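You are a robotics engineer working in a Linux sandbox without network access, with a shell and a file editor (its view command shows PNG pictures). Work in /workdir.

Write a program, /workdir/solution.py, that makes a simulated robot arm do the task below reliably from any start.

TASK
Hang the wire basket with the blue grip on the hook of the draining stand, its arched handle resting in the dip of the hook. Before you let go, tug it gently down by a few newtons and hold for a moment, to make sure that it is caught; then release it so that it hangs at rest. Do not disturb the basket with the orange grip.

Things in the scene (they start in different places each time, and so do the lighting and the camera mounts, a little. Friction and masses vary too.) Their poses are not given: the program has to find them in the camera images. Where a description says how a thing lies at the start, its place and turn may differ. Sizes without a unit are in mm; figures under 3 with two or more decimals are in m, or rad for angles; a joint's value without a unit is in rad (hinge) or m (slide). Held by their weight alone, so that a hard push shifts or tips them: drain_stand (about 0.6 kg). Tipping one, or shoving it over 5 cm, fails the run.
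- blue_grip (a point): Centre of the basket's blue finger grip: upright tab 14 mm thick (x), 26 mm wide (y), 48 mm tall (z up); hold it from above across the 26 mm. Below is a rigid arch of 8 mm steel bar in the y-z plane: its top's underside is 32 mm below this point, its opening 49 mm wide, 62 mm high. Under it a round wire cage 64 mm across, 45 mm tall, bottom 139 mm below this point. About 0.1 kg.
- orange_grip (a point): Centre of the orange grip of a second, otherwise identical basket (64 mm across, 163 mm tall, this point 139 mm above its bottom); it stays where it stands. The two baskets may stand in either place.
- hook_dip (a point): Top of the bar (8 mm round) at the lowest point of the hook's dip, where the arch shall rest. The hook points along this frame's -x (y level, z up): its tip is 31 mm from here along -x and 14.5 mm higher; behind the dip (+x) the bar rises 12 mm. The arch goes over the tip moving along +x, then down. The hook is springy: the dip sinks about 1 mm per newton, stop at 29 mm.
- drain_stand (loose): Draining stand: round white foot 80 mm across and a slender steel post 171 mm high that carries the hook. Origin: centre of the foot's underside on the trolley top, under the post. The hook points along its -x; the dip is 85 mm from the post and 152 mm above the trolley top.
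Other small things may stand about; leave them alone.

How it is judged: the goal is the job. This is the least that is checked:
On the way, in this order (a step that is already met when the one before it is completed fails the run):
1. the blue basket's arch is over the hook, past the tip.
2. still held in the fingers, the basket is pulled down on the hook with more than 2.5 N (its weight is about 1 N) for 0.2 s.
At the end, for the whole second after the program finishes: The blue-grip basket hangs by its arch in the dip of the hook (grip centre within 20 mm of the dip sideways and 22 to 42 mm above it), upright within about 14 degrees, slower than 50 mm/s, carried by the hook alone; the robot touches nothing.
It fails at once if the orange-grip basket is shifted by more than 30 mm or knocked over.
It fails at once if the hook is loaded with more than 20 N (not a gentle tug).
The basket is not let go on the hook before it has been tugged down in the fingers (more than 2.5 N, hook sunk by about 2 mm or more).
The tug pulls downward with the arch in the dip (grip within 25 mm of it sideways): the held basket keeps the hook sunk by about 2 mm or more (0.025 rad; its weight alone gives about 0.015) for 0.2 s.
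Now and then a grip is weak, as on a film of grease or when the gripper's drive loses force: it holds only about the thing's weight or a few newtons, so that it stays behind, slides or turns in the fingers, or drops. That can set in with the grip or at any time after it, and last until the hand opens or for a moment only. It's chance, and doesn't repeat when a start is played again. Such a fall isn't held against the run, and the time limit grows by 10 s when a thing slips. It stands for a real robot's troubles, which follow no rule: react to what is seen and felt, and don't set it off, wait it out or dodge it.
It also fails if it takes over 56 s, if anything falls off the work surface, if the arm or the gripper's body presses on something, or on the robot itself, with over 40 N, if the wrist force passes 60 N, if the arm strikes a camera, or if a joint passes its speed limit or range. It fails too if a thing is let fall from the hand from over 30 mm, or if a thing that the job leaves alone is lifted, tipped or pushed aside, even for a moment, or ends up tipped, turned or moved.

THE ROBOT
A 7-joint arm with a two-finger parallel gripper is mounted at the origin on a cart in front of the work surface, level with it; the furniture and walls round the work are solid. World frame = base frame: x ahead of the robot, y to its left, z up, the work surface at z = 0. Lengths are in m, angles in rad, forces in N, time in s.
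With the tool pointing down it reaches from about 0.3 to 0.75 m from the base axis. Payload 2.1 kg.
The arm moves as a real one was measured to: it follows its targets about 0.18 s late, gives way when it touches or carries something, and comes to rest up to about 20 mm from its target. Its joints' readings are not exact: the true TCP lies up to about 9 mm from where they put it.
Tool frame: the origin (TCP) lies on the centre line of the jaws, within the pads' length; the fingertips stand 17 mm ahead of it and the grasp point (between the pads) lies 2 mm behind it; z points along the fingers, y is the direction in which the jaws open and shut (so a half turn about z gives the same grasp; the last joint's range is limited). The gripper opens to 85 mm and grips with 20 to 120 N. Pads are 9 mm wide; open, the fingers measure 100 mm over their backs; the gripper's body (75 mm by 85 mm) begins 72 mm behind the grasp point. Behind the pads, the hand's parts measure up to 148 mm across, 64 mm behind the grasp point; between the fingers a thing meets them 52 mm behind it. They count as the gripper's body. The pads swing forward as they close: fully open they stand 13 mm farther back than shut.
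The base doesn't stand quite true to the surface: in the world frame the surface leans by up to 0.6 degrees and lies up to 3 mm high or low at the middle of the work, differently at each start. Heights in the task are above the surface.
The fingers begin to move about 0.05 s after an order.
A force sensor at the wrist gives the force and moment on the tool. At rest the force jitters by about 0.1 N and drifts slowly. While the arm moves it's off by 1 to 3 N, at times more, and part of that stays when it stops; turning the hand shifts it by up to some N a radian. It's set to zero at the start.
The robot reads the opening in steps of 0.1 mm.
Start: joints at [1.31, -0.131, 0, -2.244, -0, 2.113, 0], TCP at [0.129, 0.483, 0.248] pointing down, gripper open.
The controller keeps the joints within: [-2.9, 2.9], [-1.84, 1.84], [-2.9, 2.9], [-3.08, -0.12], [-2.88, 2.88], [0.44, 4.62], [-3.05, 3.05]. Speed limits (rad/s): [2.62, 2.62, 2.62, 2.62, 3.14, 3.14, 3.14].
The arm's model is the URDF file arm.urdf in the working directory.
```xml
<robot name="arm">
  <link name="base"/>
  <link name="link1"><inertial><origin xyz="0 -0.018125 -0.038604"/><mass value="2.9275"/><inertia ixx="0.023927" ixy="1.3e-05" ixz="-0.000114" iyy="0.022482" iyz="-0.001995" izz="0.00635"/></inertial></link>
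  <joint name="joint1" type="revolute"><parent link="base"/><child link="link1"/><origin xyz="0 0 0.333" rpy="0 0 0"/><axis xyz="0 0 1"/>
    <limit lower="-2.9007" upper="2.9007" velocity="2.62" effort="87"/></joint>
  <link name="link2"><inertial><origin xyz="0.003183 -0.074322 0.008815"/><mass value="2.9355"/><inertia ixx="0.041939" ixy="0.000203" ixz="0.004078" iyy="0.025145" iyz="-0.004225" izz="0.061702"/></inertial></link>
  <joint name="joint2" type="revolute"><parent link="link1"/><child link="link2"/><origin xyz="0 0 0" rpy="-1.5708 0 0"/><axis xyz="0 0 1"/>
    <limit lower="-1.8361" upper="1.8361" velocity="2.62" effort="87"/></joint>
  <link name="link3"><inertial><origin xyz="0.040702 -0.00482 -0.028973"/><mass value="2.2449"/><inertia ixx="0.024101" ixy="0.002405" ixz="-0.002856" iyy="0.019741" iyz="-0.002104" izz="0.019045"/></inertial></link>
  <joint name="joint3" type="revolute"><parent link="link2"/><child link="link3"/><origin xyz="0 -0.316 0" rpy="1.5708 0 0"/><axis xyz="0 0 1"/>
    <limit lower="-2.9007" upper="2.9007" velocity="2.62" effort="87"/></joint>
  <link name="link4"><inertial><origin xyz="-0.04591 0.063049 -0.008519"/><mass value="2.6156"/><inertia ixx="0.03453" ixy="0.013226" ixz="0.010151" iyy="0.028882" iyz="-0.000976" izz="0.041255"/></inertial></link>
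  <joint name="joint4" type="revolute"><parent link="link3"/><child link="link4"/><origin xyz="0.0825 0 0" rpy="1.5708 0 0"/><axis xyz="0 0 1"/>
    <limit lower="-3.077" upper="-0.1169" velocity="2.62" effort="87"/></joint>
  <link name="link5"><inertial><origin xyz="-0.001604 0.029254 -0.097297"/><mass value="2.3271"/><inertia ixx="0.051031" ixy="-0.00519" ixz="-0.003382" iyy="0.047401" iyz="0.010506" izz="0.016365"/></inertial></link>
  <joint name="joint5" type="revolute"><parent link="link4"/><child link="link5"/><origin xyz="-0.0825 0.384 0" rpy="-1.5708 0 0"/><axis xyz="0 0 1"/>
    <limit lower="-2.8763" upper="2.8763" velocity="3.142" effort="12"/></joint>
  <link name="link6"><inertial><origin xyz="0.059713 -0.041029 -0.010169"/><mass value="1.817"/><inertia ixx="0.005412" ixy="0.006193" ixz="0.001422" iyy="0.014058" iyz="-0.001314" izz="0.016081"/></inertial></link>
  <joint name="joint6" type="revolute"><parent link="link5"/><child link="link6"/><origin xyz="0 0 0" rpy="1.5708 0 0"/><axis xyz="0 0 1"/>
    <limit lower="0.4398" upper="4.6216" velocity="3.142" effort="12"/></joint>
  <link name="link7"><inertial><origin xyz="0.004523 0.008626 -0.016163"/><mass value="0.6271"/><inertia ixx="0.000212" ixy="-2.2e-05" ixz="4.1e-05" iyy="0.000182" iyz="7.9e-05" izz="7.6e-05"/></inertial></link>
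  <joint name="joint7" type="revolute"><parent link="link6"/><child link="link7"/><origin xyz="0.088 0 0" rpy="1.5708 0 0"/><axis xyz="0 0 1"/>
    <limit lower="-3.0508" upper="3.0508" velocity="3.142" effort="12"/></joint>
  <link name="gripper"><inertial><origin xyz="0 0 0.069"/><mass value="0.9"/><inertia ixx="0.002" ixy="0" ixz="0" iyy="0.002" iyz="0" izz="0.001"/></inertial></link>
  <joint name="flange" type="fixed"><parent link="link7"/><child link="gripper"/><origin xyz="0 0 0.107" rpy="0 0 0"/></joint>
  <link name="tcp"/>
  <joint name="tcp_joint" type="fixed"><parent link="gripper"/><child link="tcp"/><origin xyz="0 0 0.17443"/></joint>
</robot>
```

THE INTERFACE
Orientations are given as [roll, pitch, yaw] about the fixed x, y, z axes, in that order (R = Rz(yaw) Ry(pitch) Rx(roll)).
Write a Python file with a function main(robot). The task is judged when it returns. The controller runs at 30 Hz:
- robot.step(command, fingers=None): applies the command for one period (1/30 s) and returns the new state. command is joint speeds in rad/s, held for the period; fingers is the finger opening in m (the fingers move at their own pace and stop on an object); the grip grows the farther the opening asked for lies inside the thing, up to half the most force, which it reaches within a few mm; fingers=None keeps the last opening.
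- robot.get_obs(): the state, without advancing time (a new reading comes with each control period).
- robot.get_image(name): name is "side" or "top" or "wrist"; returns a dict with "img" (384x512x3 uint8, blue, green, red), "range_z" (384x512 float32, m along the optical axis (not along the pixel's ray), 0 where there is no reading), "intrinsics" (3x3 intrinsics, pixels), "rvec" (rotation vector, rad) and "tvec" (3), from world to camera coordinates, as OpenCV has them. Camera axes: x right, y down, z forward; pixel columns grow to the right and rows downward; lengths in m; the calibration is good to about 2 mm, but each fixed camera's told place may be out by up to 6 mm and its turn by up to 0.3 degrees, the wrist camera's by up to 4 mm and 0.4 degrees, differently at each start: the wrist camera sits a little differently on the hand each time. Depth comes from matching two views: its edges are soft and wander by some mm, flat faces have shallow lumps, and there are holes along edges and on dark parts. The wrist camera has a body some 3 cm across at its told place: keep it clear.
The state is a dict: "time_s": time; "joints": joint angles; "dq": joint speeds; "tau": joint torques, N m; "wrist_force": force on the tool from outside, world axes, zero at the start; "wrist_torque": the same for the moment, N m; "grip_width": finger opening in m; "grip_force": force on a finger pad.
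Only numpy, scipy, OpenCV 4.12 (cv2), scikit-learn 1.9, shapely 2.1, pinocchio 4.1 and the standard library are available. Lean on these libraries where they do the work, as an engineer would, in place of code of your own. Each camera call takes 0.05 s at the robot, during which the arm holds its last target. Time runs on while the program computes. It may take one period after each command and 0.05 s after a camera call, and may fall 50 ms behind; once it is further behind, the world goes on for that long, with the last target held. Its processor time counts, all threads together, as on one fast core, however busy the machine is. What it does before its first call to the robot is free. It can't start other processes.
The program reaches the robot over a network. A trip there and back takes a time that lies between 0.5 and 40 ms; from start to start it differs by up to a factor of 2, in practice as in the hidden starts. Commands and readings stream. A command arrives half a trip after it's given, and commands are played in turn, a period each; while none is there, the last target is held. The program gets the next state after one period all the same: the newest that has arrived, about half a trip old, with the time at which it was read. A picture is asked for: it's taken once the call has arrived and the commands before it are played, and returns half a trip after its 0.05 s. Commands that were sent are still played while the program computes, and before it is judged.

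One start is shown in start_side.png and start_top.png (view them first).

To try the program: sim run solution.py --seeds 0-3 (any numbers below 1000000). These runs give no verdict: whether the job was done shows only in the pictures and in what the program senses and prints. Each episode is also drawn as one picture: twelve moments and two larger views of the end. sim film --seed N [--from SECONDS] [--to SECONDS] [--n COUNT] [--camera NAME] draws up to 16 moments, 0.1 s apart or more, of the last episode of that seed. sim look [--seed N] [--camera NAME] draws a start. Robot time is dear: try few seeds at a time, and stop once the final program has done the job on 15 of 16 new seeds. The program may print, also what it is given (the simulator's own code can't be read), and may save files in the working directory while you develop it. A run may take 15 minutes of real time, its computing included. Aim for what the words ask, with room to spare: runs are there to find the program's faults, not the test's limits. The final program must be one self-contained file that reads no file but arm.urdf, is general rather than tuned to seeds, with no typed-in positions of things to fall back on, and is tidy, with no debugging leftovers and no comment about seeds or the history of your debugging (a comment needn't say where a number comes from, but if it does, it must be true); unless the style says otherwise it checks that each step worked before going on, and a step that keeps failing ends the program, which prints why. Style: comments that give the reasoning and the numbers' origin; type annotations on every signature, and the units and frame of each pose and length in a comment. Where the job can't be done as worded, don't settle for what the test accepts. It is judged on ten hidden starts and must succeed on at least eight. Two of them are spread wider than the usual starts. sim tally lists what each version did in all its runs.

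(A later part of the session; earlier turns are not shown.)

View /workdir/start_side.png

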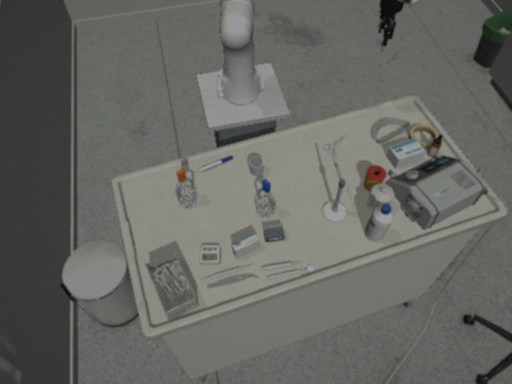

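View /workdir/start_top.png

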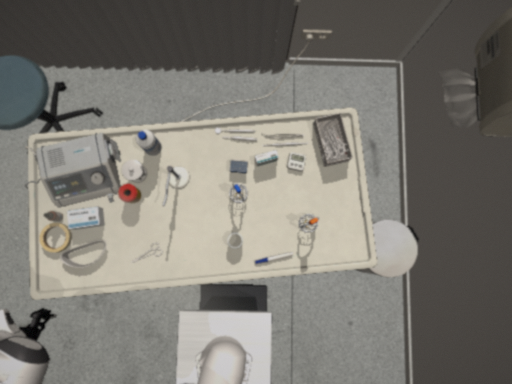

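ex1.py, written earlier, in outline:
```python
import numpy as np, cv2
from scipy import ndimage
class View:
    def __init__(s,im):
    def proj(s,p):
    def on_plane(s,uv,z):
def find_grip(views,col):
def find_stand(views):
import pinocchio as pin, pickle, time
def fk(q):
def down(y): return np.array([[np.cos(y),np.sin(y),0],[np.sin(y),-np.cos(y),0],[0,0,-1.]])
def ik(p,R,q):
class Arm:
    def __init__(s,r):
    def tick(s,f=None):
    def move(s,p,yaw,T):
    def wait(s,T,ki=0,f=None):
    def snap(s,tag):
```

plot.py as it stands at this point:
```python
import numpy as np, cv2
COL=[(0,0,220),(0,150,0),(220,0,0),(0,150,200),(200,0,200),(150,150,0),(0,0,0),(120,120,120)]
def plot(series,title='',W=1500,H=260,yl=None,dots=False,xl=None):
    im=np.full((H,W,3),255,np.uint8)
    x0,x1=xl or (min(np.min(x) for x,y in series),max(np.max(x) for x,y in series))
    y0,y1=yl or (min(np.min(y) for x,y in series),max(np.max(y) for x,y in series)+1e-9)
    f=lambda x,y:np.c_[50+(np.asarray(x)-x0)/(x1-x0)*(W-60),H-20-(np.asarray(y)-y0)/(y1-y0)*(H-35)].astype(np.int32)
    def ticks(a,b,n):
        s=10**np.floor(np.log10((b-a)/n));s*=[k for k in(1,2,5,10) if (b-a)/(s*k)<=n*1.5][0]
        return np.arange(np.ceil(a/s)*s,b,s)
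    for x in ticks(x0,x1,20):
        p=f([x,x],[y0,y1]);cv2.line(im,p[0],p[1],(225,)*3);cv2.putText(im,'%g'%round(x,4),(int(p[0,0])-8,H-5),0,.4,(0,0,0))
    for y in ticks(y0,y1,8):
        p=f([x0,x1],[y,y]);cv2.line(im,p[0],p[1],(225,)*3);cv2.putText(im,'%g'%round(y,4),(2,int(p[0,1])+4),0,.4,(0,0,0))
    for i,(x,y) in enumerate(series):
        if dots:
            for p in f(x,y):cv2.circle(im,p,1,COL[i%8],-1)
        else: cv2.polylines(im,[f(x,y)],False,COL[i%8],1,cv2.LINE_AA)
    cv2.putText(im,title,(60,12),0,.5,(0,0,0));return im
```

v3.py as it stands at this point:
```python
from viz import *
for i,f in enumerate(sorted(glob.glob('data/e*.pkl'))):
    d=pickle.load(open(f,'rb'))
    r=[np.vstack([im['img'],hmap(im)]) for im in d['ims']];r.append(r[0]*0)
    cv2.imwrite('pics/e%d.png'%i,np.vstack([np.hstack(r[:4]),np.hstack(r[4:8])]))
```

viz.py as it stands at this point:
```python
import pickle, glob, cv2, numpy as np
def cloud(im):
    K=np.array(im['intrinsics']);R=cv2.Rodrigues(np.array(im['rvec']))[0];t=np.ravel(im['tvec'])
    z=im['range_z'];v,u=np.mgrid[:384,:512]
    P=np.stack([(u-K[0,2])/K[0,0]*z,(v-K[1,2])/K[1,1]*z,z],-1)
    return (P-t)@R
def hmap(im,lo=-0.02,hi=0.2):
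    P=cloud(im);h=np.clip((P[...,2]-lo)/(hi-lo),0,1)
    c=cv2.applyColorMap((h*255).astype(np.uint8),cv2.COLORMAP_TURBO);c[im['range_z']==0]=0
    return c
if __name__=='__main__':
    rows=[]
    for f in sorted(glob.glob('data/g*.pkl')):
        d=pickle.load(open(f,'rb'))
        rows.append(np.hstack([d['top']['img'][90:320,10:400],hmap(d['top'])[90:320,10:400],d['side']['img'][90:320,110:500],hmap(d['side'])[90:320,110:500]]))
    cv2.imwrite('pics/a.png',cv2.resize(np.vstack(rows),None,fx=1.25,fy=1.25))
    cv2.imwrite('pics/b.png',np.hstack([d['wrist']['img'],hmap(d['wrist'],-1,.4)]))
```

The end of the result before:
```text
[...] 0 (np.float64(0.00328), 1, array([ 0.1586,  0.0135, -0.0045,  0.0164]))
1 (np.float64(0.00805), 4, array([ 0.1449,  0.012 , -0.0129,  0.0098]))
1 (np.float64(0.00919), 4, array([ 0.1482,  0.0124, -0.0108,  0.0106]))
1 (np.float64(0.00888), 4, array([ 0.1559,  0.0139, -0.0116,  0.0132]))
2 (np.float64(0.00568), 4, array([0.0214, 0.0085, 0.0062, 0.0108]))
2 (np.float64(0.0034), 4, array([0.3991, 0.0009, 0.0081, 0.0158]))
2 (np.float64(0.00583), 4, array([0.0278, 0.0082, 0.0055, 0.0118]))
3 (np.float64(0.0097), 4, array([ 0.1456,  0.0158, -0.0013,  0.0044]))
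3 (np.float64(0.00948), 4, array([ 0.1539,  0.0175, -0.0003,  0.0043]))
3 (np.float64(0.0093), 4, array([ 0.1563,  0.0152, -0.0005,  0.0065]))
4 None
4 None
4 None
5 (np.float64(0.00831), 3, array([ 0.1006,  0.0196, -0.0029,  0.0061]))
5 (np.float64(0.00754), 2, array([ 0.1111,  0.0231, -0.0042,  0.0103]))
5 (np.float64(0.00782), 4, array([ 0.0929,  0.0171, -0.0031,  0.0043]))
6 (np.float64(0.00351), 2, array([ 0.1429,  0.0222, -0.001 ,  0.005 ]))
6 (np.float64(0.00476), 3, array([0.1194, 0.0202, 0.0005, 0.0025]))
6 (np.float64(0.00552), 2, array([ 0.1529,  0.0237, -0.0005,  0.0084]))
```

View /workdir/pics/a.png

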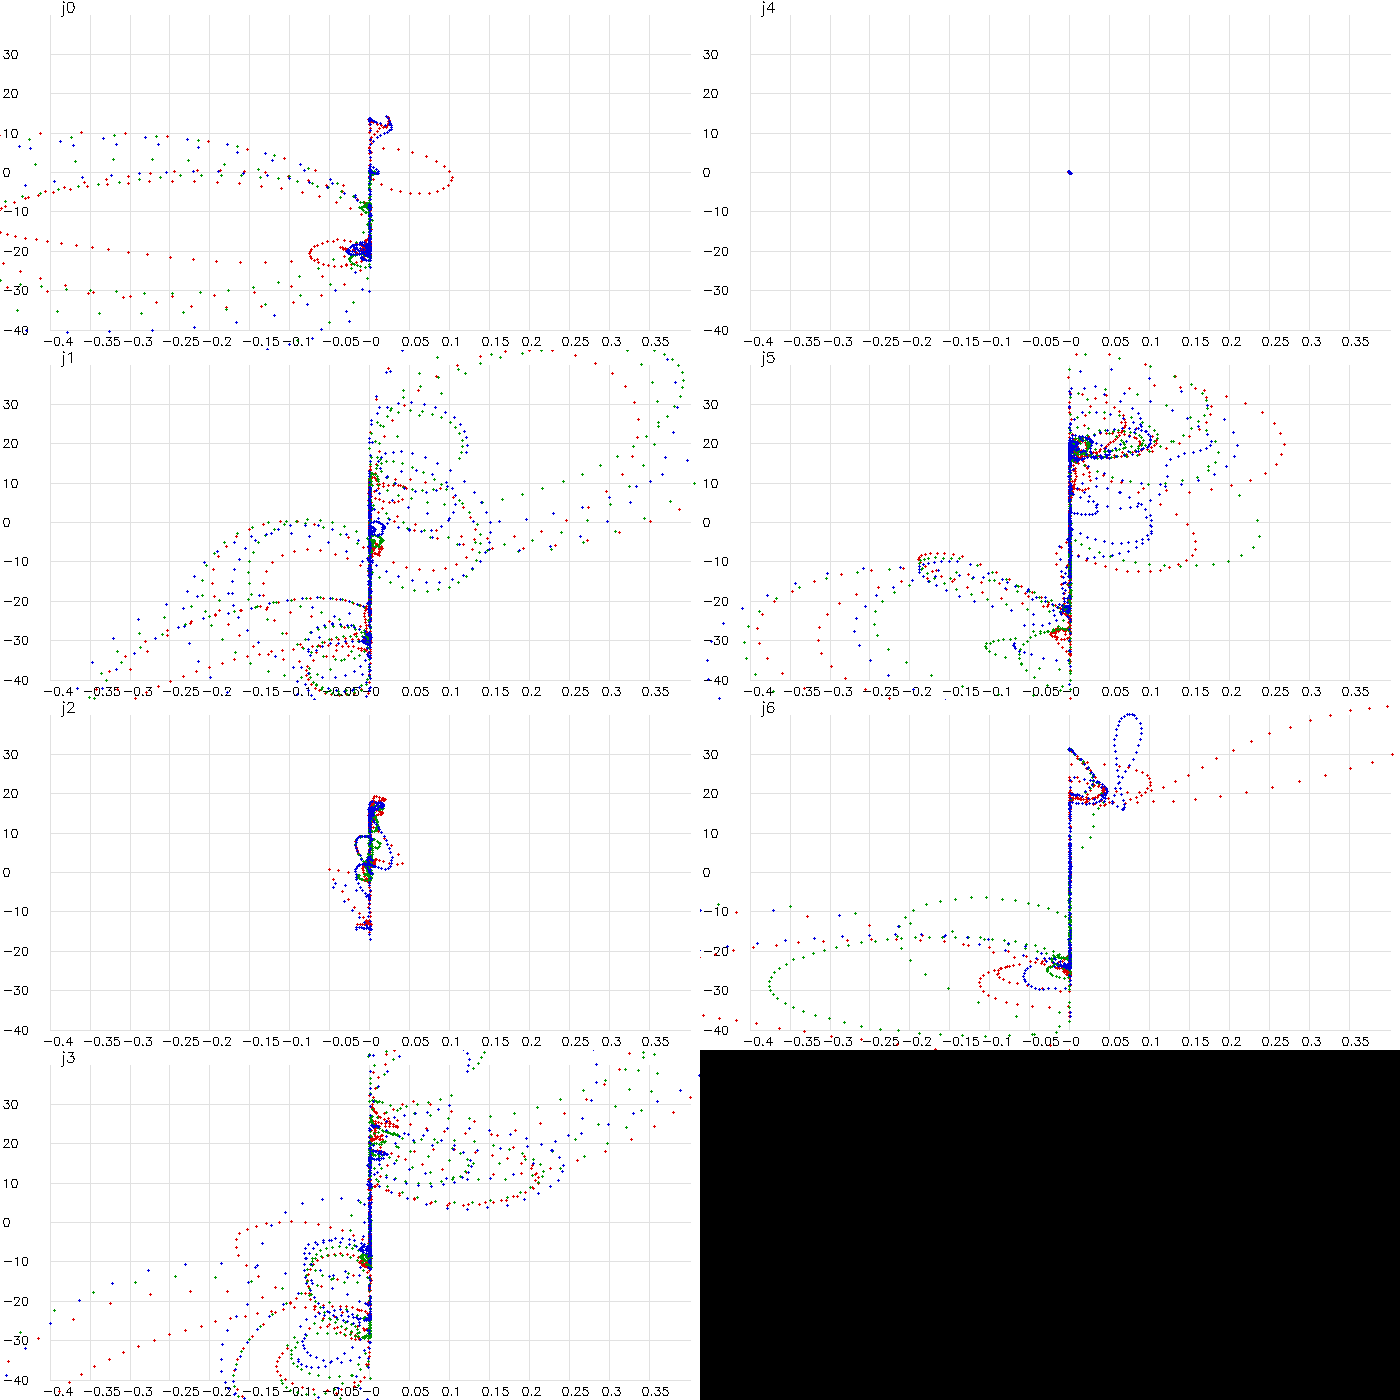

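```bash
cd /workdir; cat > v6.py <<'E'
from ex1 import *
from plot import *
import glob
np.set_printoptions(precision=3,suppress=True,linewidth=150)
F=sorted(glob.glob('data/e*.pkl'))
Kq=np.diag([40,30,50,25,35,25,10.]);Kx=np.diag([750,750,750,15,15,15.]);Dq=np.diag([4,6,5,5,3,2,1.]);Dx=np.diag([37,37,37,2,2,2.])
from scipy.optimize import least_squares
data=[]
for f in F:
    L=pickle.load(open(f,'rb'))['log'];q=np.array([l['joints'] for l in L]);c=np.array([l['cmd'] for l in L]);v=np.array([l['dq'] for l in L]);acc=np.gradient(v,axis=0)*30
    J=np.array([pin.computeFrameJacobian(M,MD,x,M.getFrameId('gripper'),pin.LOCAL_WORLD_ALIGNED) for x in q])
    Ma=np.array([pin.rnea(M,MD,x,w,a)-pin.computeGeneralizedGravity(M,MD,x) for x,w,a in zip(q,v,acc)])
    data.append((q,c,v,acc,J,Ma))
def tq(x,D,dl):
    q,c,v,acc,J,Ma=D;n=np.arange(len(q));cd=np.stack([np.interp(n-dl,n,c[:,j]) for j in range(7)],1);e=cd-q
    kx=np.repeat(x[:2],3);dx=np.repeat(x[2:4],3)
    w=kx*np.einsum('nij,nj->ni',J,e)-dx*np.einsum('nij,nj->ni',J,v)
    return e@Kq*x[4]-v@Dq*x[5]+np.einsum('nij,ni->nj',J,w)-Ma-x[6]*acc
def res(x):
    r=[]
    for i,D in enumerate(data):
        v=D[2];t=tq(x,D,x[7+i])-x[10:17]*np.sign(v)-x[17:24]-x[24:31]*v
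        r.append(t[abs(v)>.008])
    return np.r_[np.concatenate(r),(x[4]-1)*100,x[24:31]*.3,(x[5]-1)*3]
s=least_squares(res,np.r_[750,15,37,2,1,1,.1,1,1,1,np.ones(7)*.5,np.zeros(14)],loss='soft_l1',f_scale=.1);x=s.x
print(x[:10],x[10:17],x[17:24],x[24:],s.fun.std(),sep='\n')
out=[plot([(D[2][:,j],tq(x,D,x[7+i])[:,j]) for i,D in enumerate(data)],'j%d'%j,W=700,H=300,dots=True,xl=(-.4,.4),yl=(-3,3)) for j in range(7)]
out.append(out[0]*0)
cv2.imwrite('pics/a.png',np.hstack([np.vstack(out[:4]),np.vstack(out[4:])]))
E
python3 v6.py
```

View /workdir/pics/a.png

```text
[359.222  15.937  33.511   2.185   0.956   1.013   0.079   2.545   2.802   3.053]
[  0.702   1.114   0.679   0.932 223.647   0.561   0.521]
[-0.429 -1.535 -0.226  0.99  41.288  0.15  -0.011]
[ 0.464 -0.258  0.034  0.268  0.     0.095 -0.011]
0.11019607633685377
```

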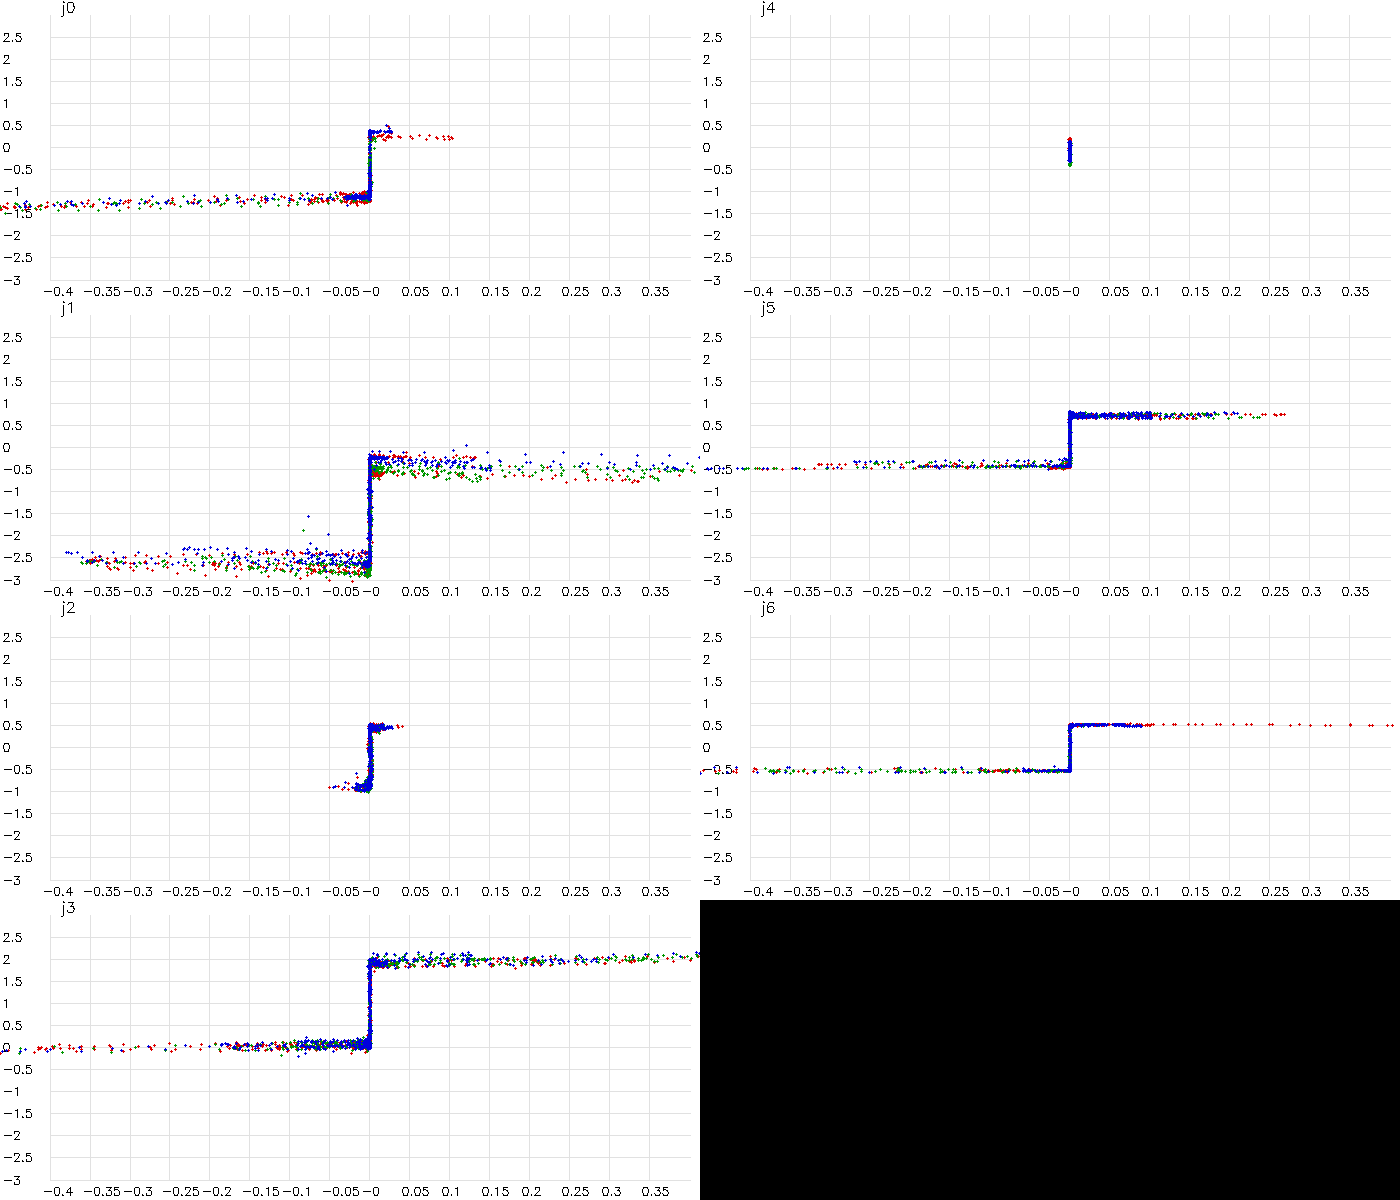

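```bash
cd /workdir; cat > v7.py <<'E'
from ex1 import *
from plot import *
import glob
np.set_printoptions(precision=3,suppress=True,linewidth=150)
def smooth(v,th=.004):
    z=v.z.copy();mx=cv2.dilate(z,np.ones((3,3)));mn=cv2.erode(np.where(z>0,z,9).astype(np.float32),np.ones((3,3)));return (z>0)&(mx-mn<th)
o=[]
for f in sorted(glob.glob('data/e*.pkl')):
    d=pickle.load(open(f,'rb'));S=[]
    for im in d['ims'][3:7]:
        v=View(im);P=(v.P[smooth(v,.006)&(v.z>.18)]-d['b'])*1000;P=P[(np.hypot(P[:,0],P[:,1])<45)&(P[:,2]>-125)&(P[:,2]<40)];S.append(P)
    A=np.vstack(S);k=(A[:,2]>-70)&(A[:,2]<-15);c=A[A[:,2]>20].mean(0);c[2]=0
    w,E=np.linalg.eigh((A[k,:2]-c[:2]).T@(A[k,:2]-c[:2]));S=[np.c_[(P-c)[:,:2]@E,P[:,2]] for P in S]
    o.append(np.hstack([plot([(P[:,1],P[:,2]) for P in S],dots=True,W=460,H=595,xl=(-50,50),yl=(-105,35)),plot([(P[:,0],P[:,2]) for P in S],dots=True,W=460,H=595,xl=(-50,50),yl=(-105,35)),plot([(P[P[:,2]>-80,1],P[P[:,2]>-80,0]) for P in S],dots=True,W=620,H=595,xl=(-35,35),yl=(-35,35))]))
cv2.imwrite('pics/a.png',np.vstack(o))
S=[];cr=[]
for f in sorted(glob.glob('data/g*.pkl')):
    d=pickle.load(open(f,'rb'));v=View(d['wrist']);T=fk(d['obs']['joints']);P=(v.P[smooth(v)&(v.z<.2)]-T.translation)@T.rotation*1000;S.append(P[P[:,2]>-35])
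    cr.append(cv2.resize(np.hstack([v.img[225:315,150:230],v.img[225:315,365:445]]),None,fx=3,fy=3,interpolation=0))
cv2.imwrite('pics/b.png',np.vstack([np.hstack([plot([(P[P[:,1]>0,0],P[P[:,1]>0,2]) for P in S],dots=True,W=480,H=500,xl=(-25,25),yl=(-35,15)),plot([(P[:,1],P[:,2]) for P in S],dots=True,W=960,H=500,xl=(-65,65),yl=(-35,15))]),np.hstack(cr[:3]),np.hstack(cr[3:])]))
E
python3 v7.py
```

View /workdir/pics/a.png

View /workdir/pics/b.png

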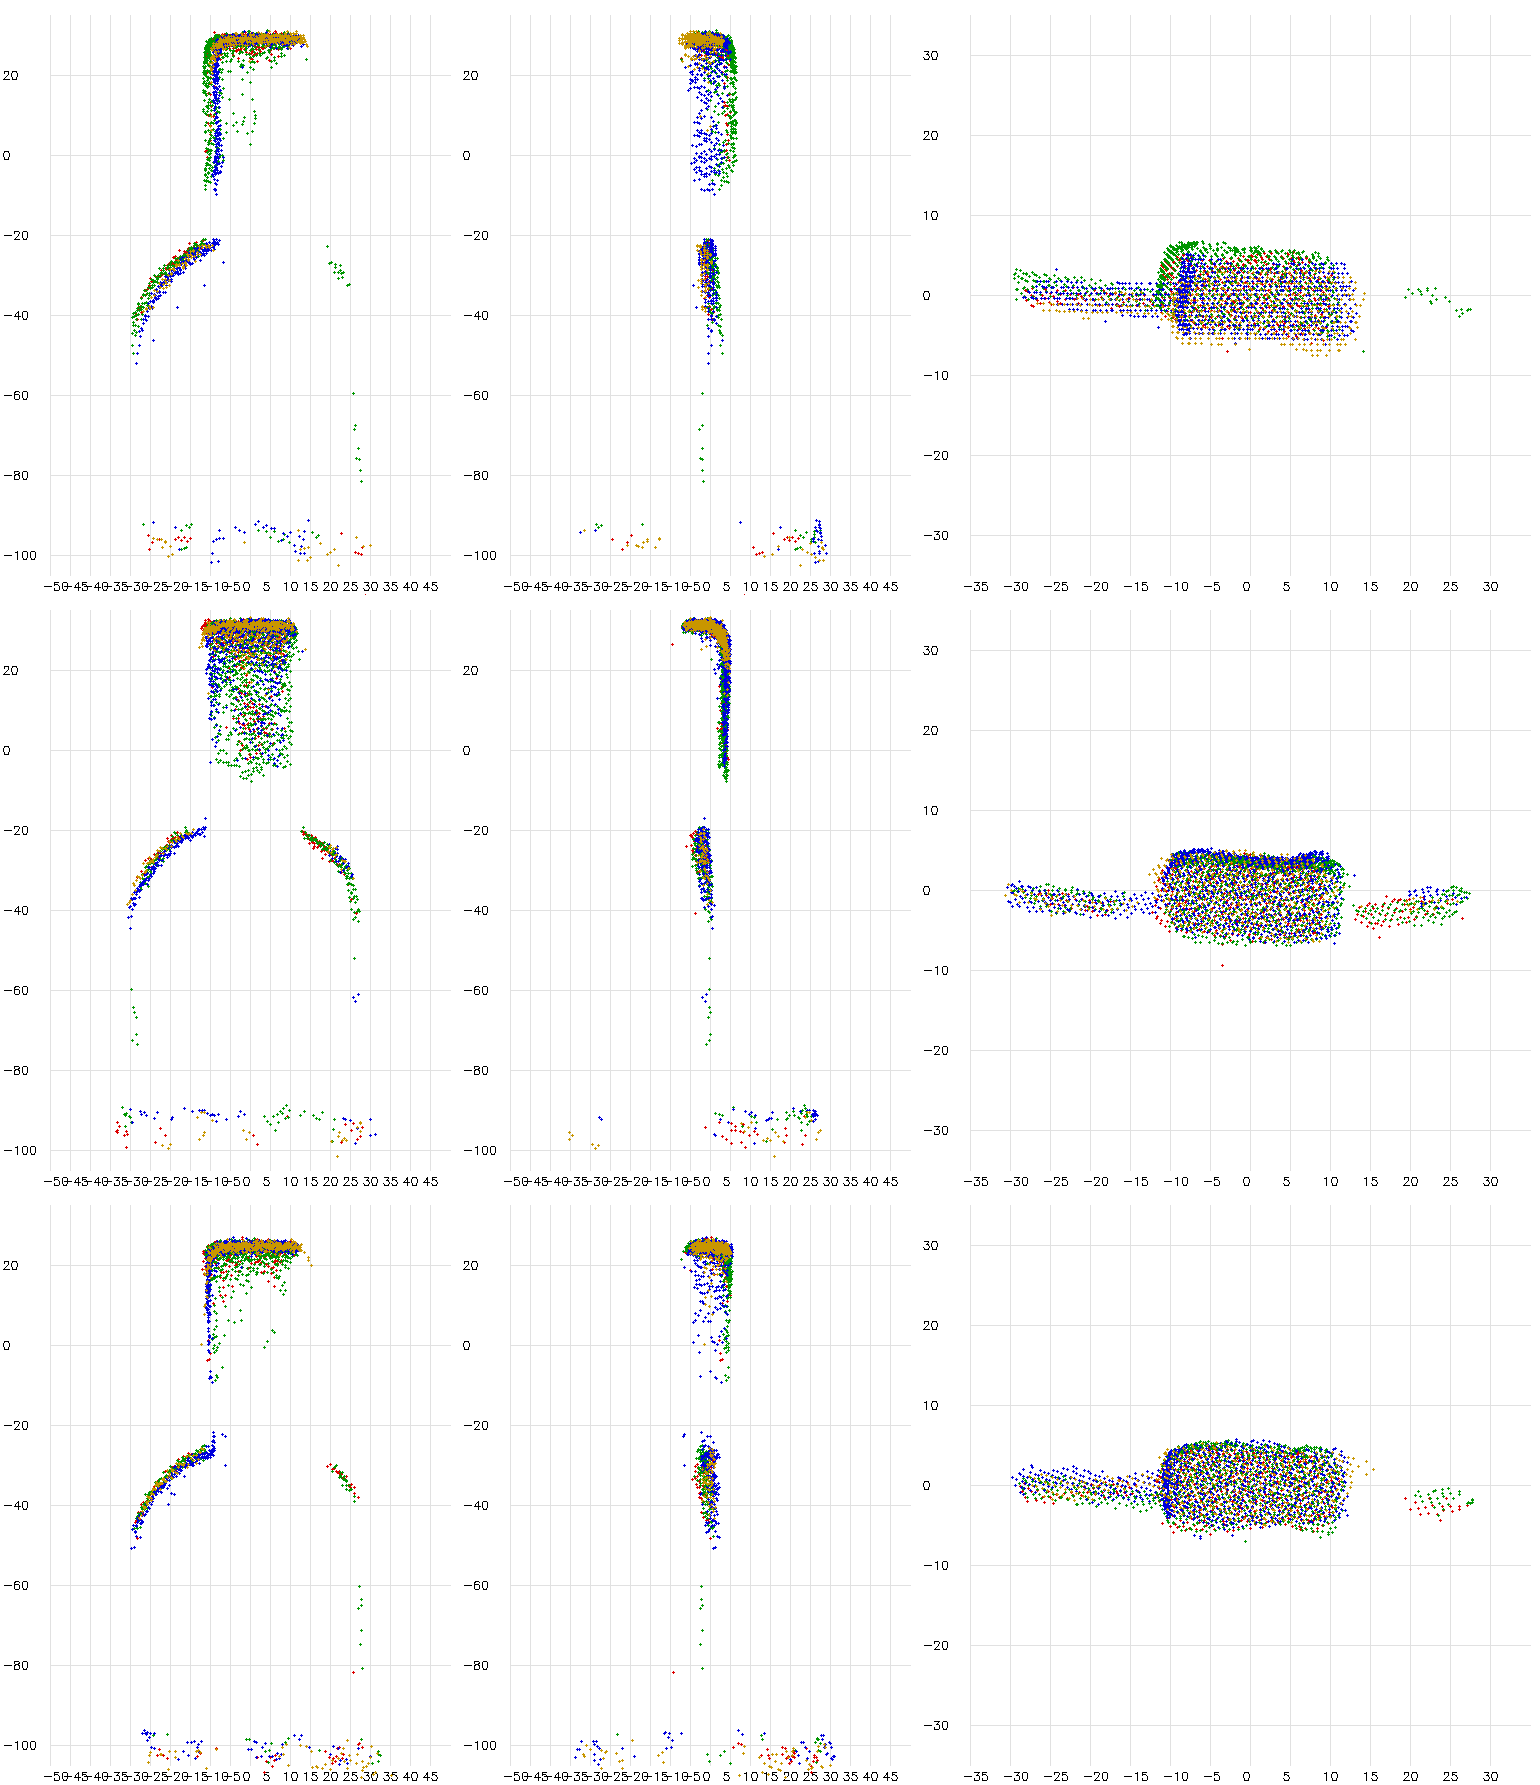

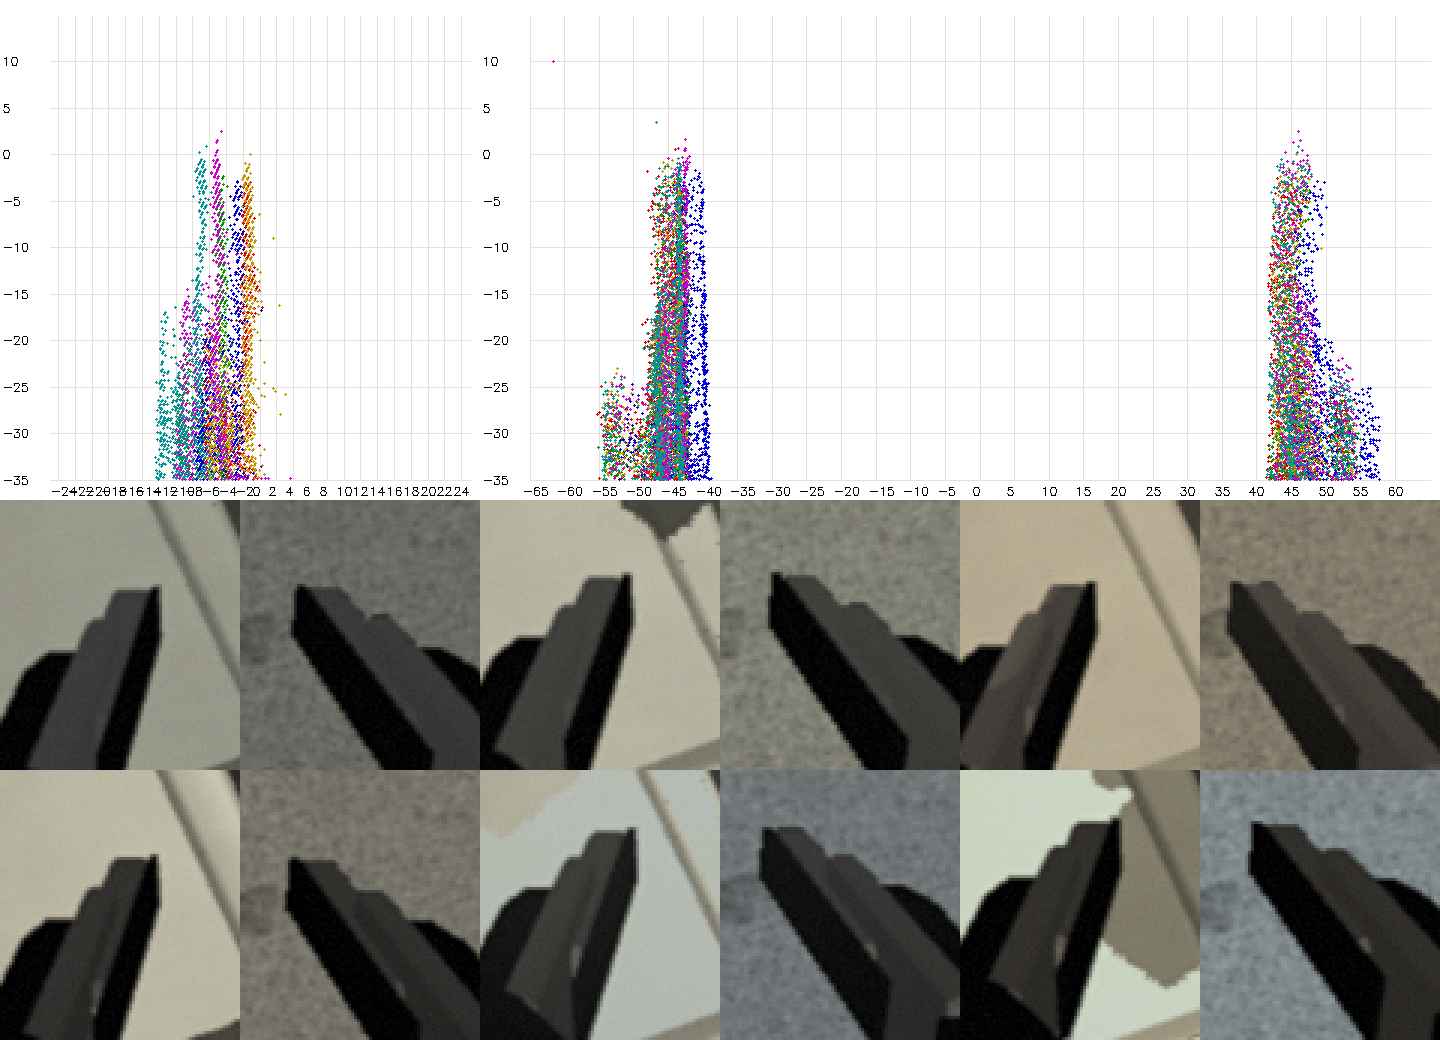

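```bash
cd /workdir; cat > v8.py <<'E'
from ex1 import *
import glob
from scipy.optimize import least_squares
np.set_printoptions(precision=2,suppress=True,linewidth=150)
def smooth(v,th=.004):
    z=v.z.copy();mx=cv2.dilate(z,np.ones((3,3)));mn=cv2.erode(np.where(z>0,z,9).astype(np.float32),np.ones((3,3)));return (z>0)&(mx-mn<th)
def dist(P,N):
    a=N[:-1];d=np.diff(N,axis=0);r=P[:,None]-a;t=np.clip((r*d).sum(-1)/(d*d).sum(-1),0,1);return np.linalg.norm(r-t[...,None]*d,axis=-1).min(1)
for f in sorted(glob.glob('data/e*.pkl')):
    d=pickle.load(open(f,'rb'));v=View(d['ims'][1]);P=(v.P[smooth(v)&(v.z>.18)]-d['dip'])*1000;P=P[(abs(P[:,2]-15)<25)&(np.hypot(P[:,0]-35,P[:,1])<80)]
    def loc(x):
        y=x[3];return (P-x[:3])@np.array([[np.cos(y),-np.sin(y),0],[np.sin(y),np.cos(y),0],[0,0,1]])
    def r(x):
        N=np.array([[x[4],0,x[5]],[-x[6],0,-4],[x[6],0,-4],[x[7],0,x[8]],[85,0,x[8]]]);Q=loc(x);return (dist(Q,N)-4)*(Q[:,0]<72)
    s=least_squares(r,[5,-8,5,d['yaw'],-30,10,4,23,8],loss='soft_l1',f_scale=.7);Q=loc(s.x);top=Q[Q[:,2]>17.5];top=top[top[:,0]>60]
    print(s.x,s.fun.std(),'post',top.mean(0),top[:,0].min(),top[:,0].max())
for f in sorted(glob.glob('data/e*.pkl')):
    d=pickle.load(open(f,'rb'))
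    for im in d['ims'][3:7]:
        v=View(im);k=(v.z>.18)&(abs(v.P[...,2]-.15)<.02)&(np.linalg.norm(v.P[...,:2]-d['b'][:2],axis=-1)<.02);print(np.percentile(v.hsv[k],[5,50,95],axis=0).T.ravel())
E
python3 v8.py
```

View /workdir/pics/e1.png

```text
[ 10.07 -11.51   4.82  -0.1  -30.6    9.9    4.78  24.07   8.49] 0.5235096249164257 post [81.79 -0.09 19.75] 75.22013350404815 90.71213879776651
[  4.51  -8.63   8.88   0.22 -30.86   9.73   6.1   25.07   8.55] 0.5225982773222833 post [83.44  0.16 20.05] 76.08415803468854 91.99157033904005
[     0.66     -5.15      3.02     -0.03 -71780.96  36750.08      4.73     24.99      8.99] 0.5523233969830953 post [83.02  0.42 20.45] 76.24022906798115 91.63788607492307
[110. 112. 115. 112. 146. 166.  50.  62.  70.]
[110. 112. 114. 135. 166. 192.  50.  61.  71.]
[110. 111. 114. 132. 169. 188.  52.  66.  71.]
[110.  112.  114.   97.5 146.  188.   61.   77.  146. ]
[109. 110. 112. 208. 234. 255.  52.  56.  63.]
[109. 110. 112. 204. 233. 255.  56.  60.  67.]
[108.85 110.   112.   201.   233.   255.    54.    59.    67.  ]
[109.  110.  112.  164.1 231.  255.   56.   62.  143. ]
[109.  111.  113.  204.  233.  255.   44.1  55.  106.9]
[109. 111. 113. 201. 234. 255.  38.  56.  73.]
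[109.  111.  113.  184.4 235.  255.   38.   51.  101.8]
[110.  110.  112.  180.6 214.  247.   72.6 127.  155. ]
```

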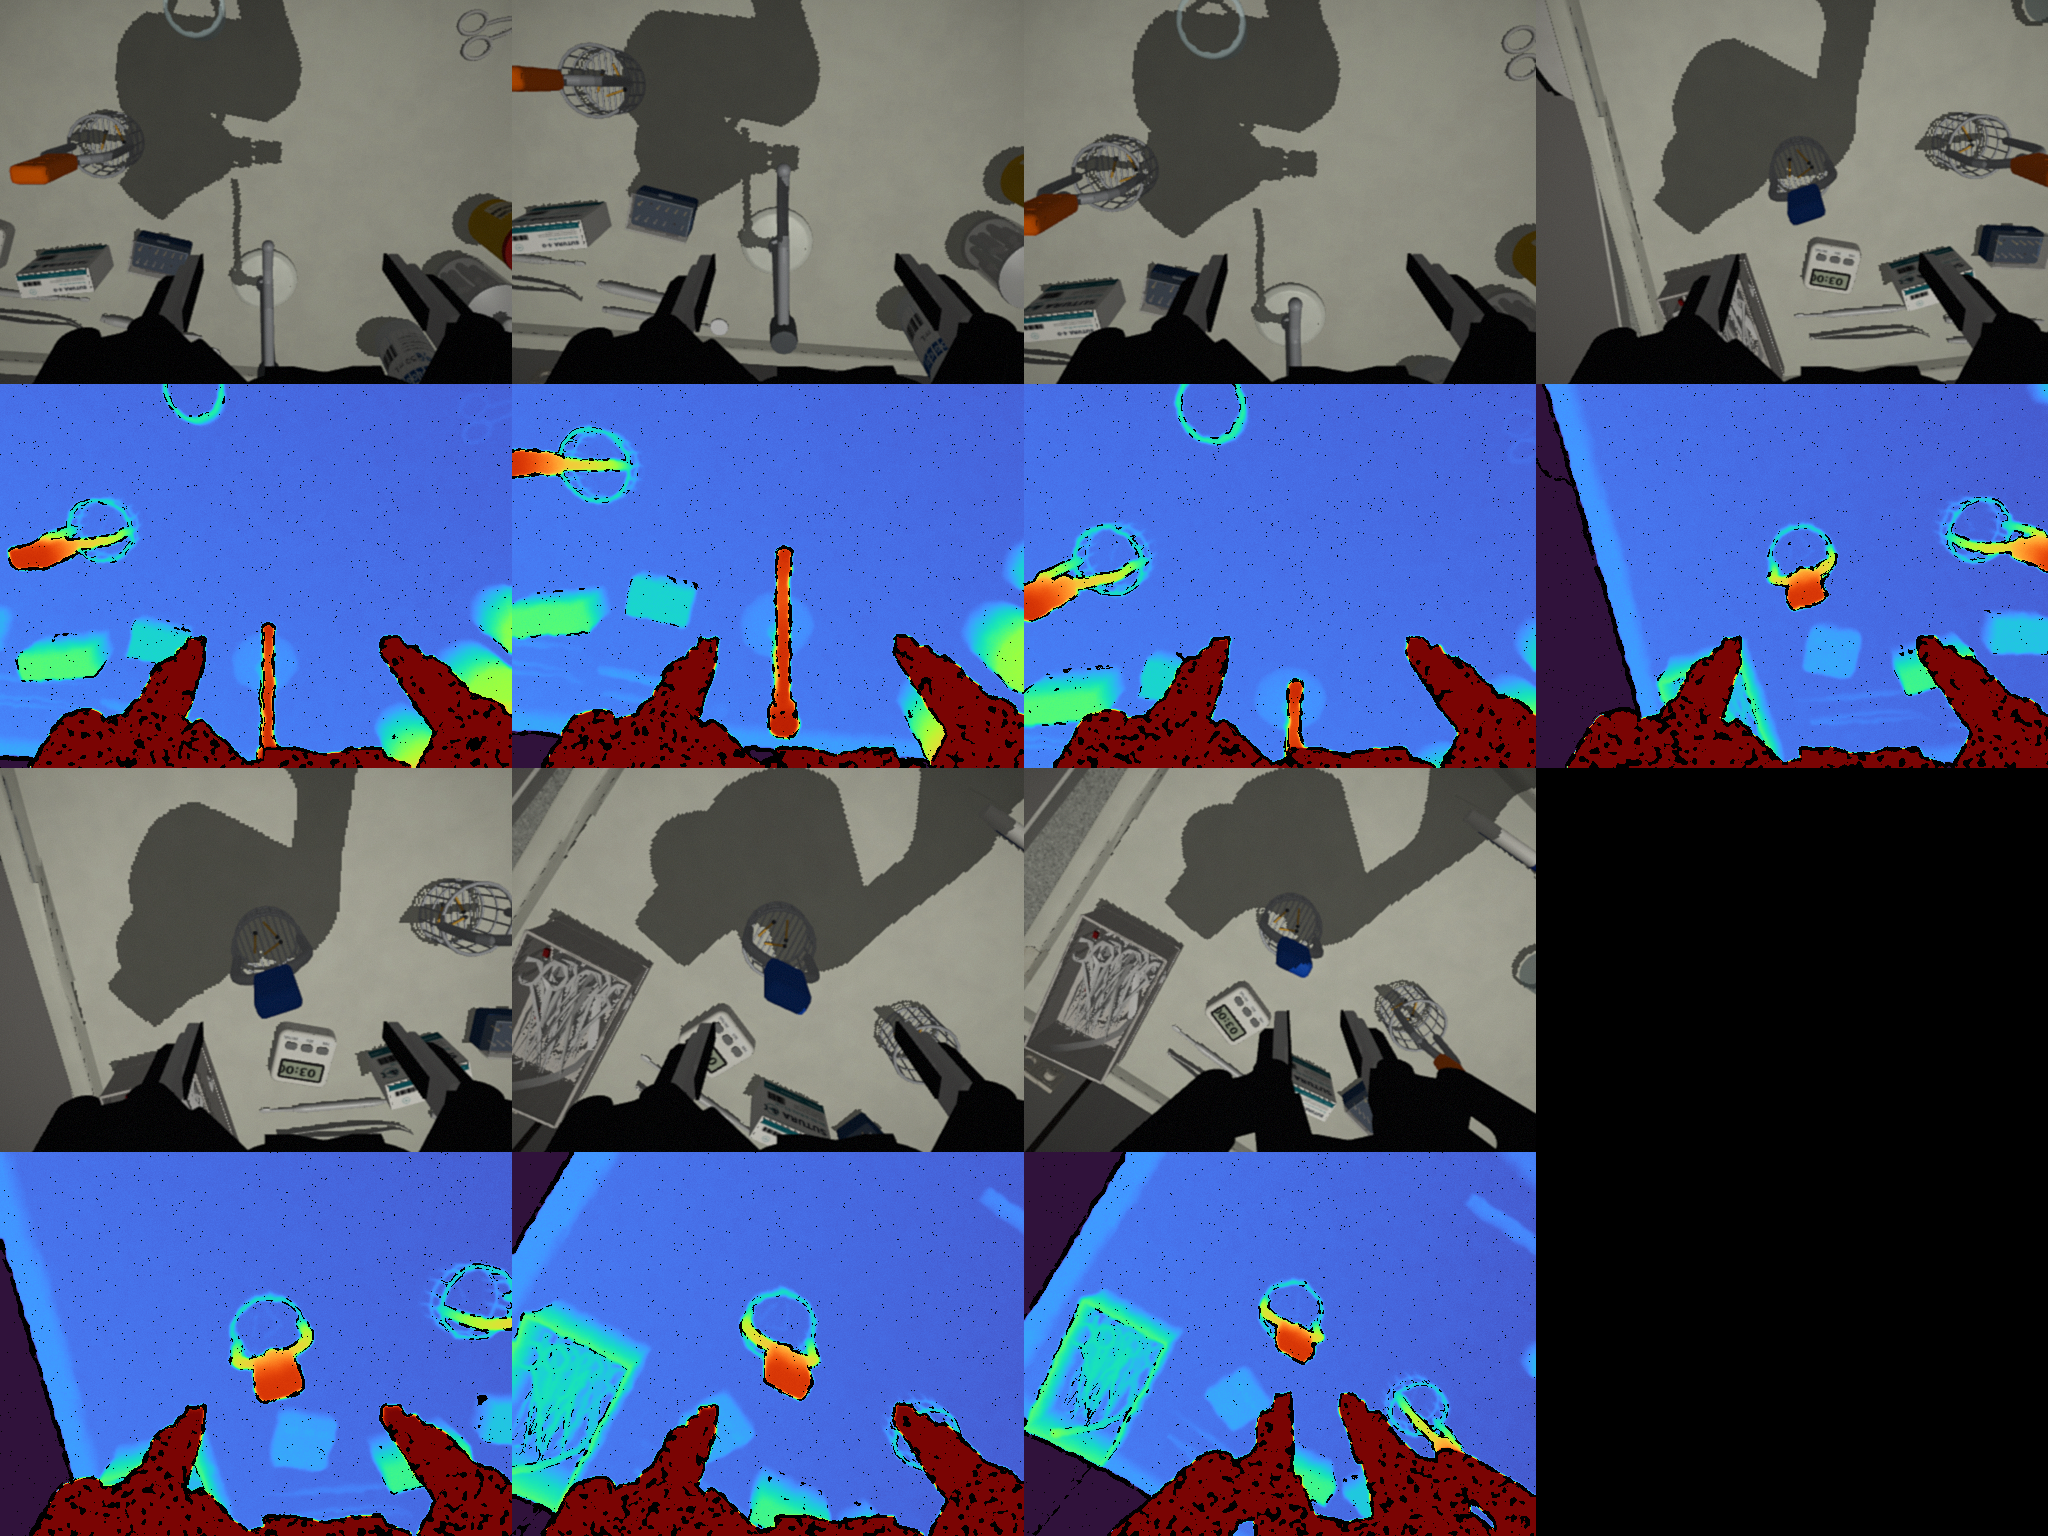

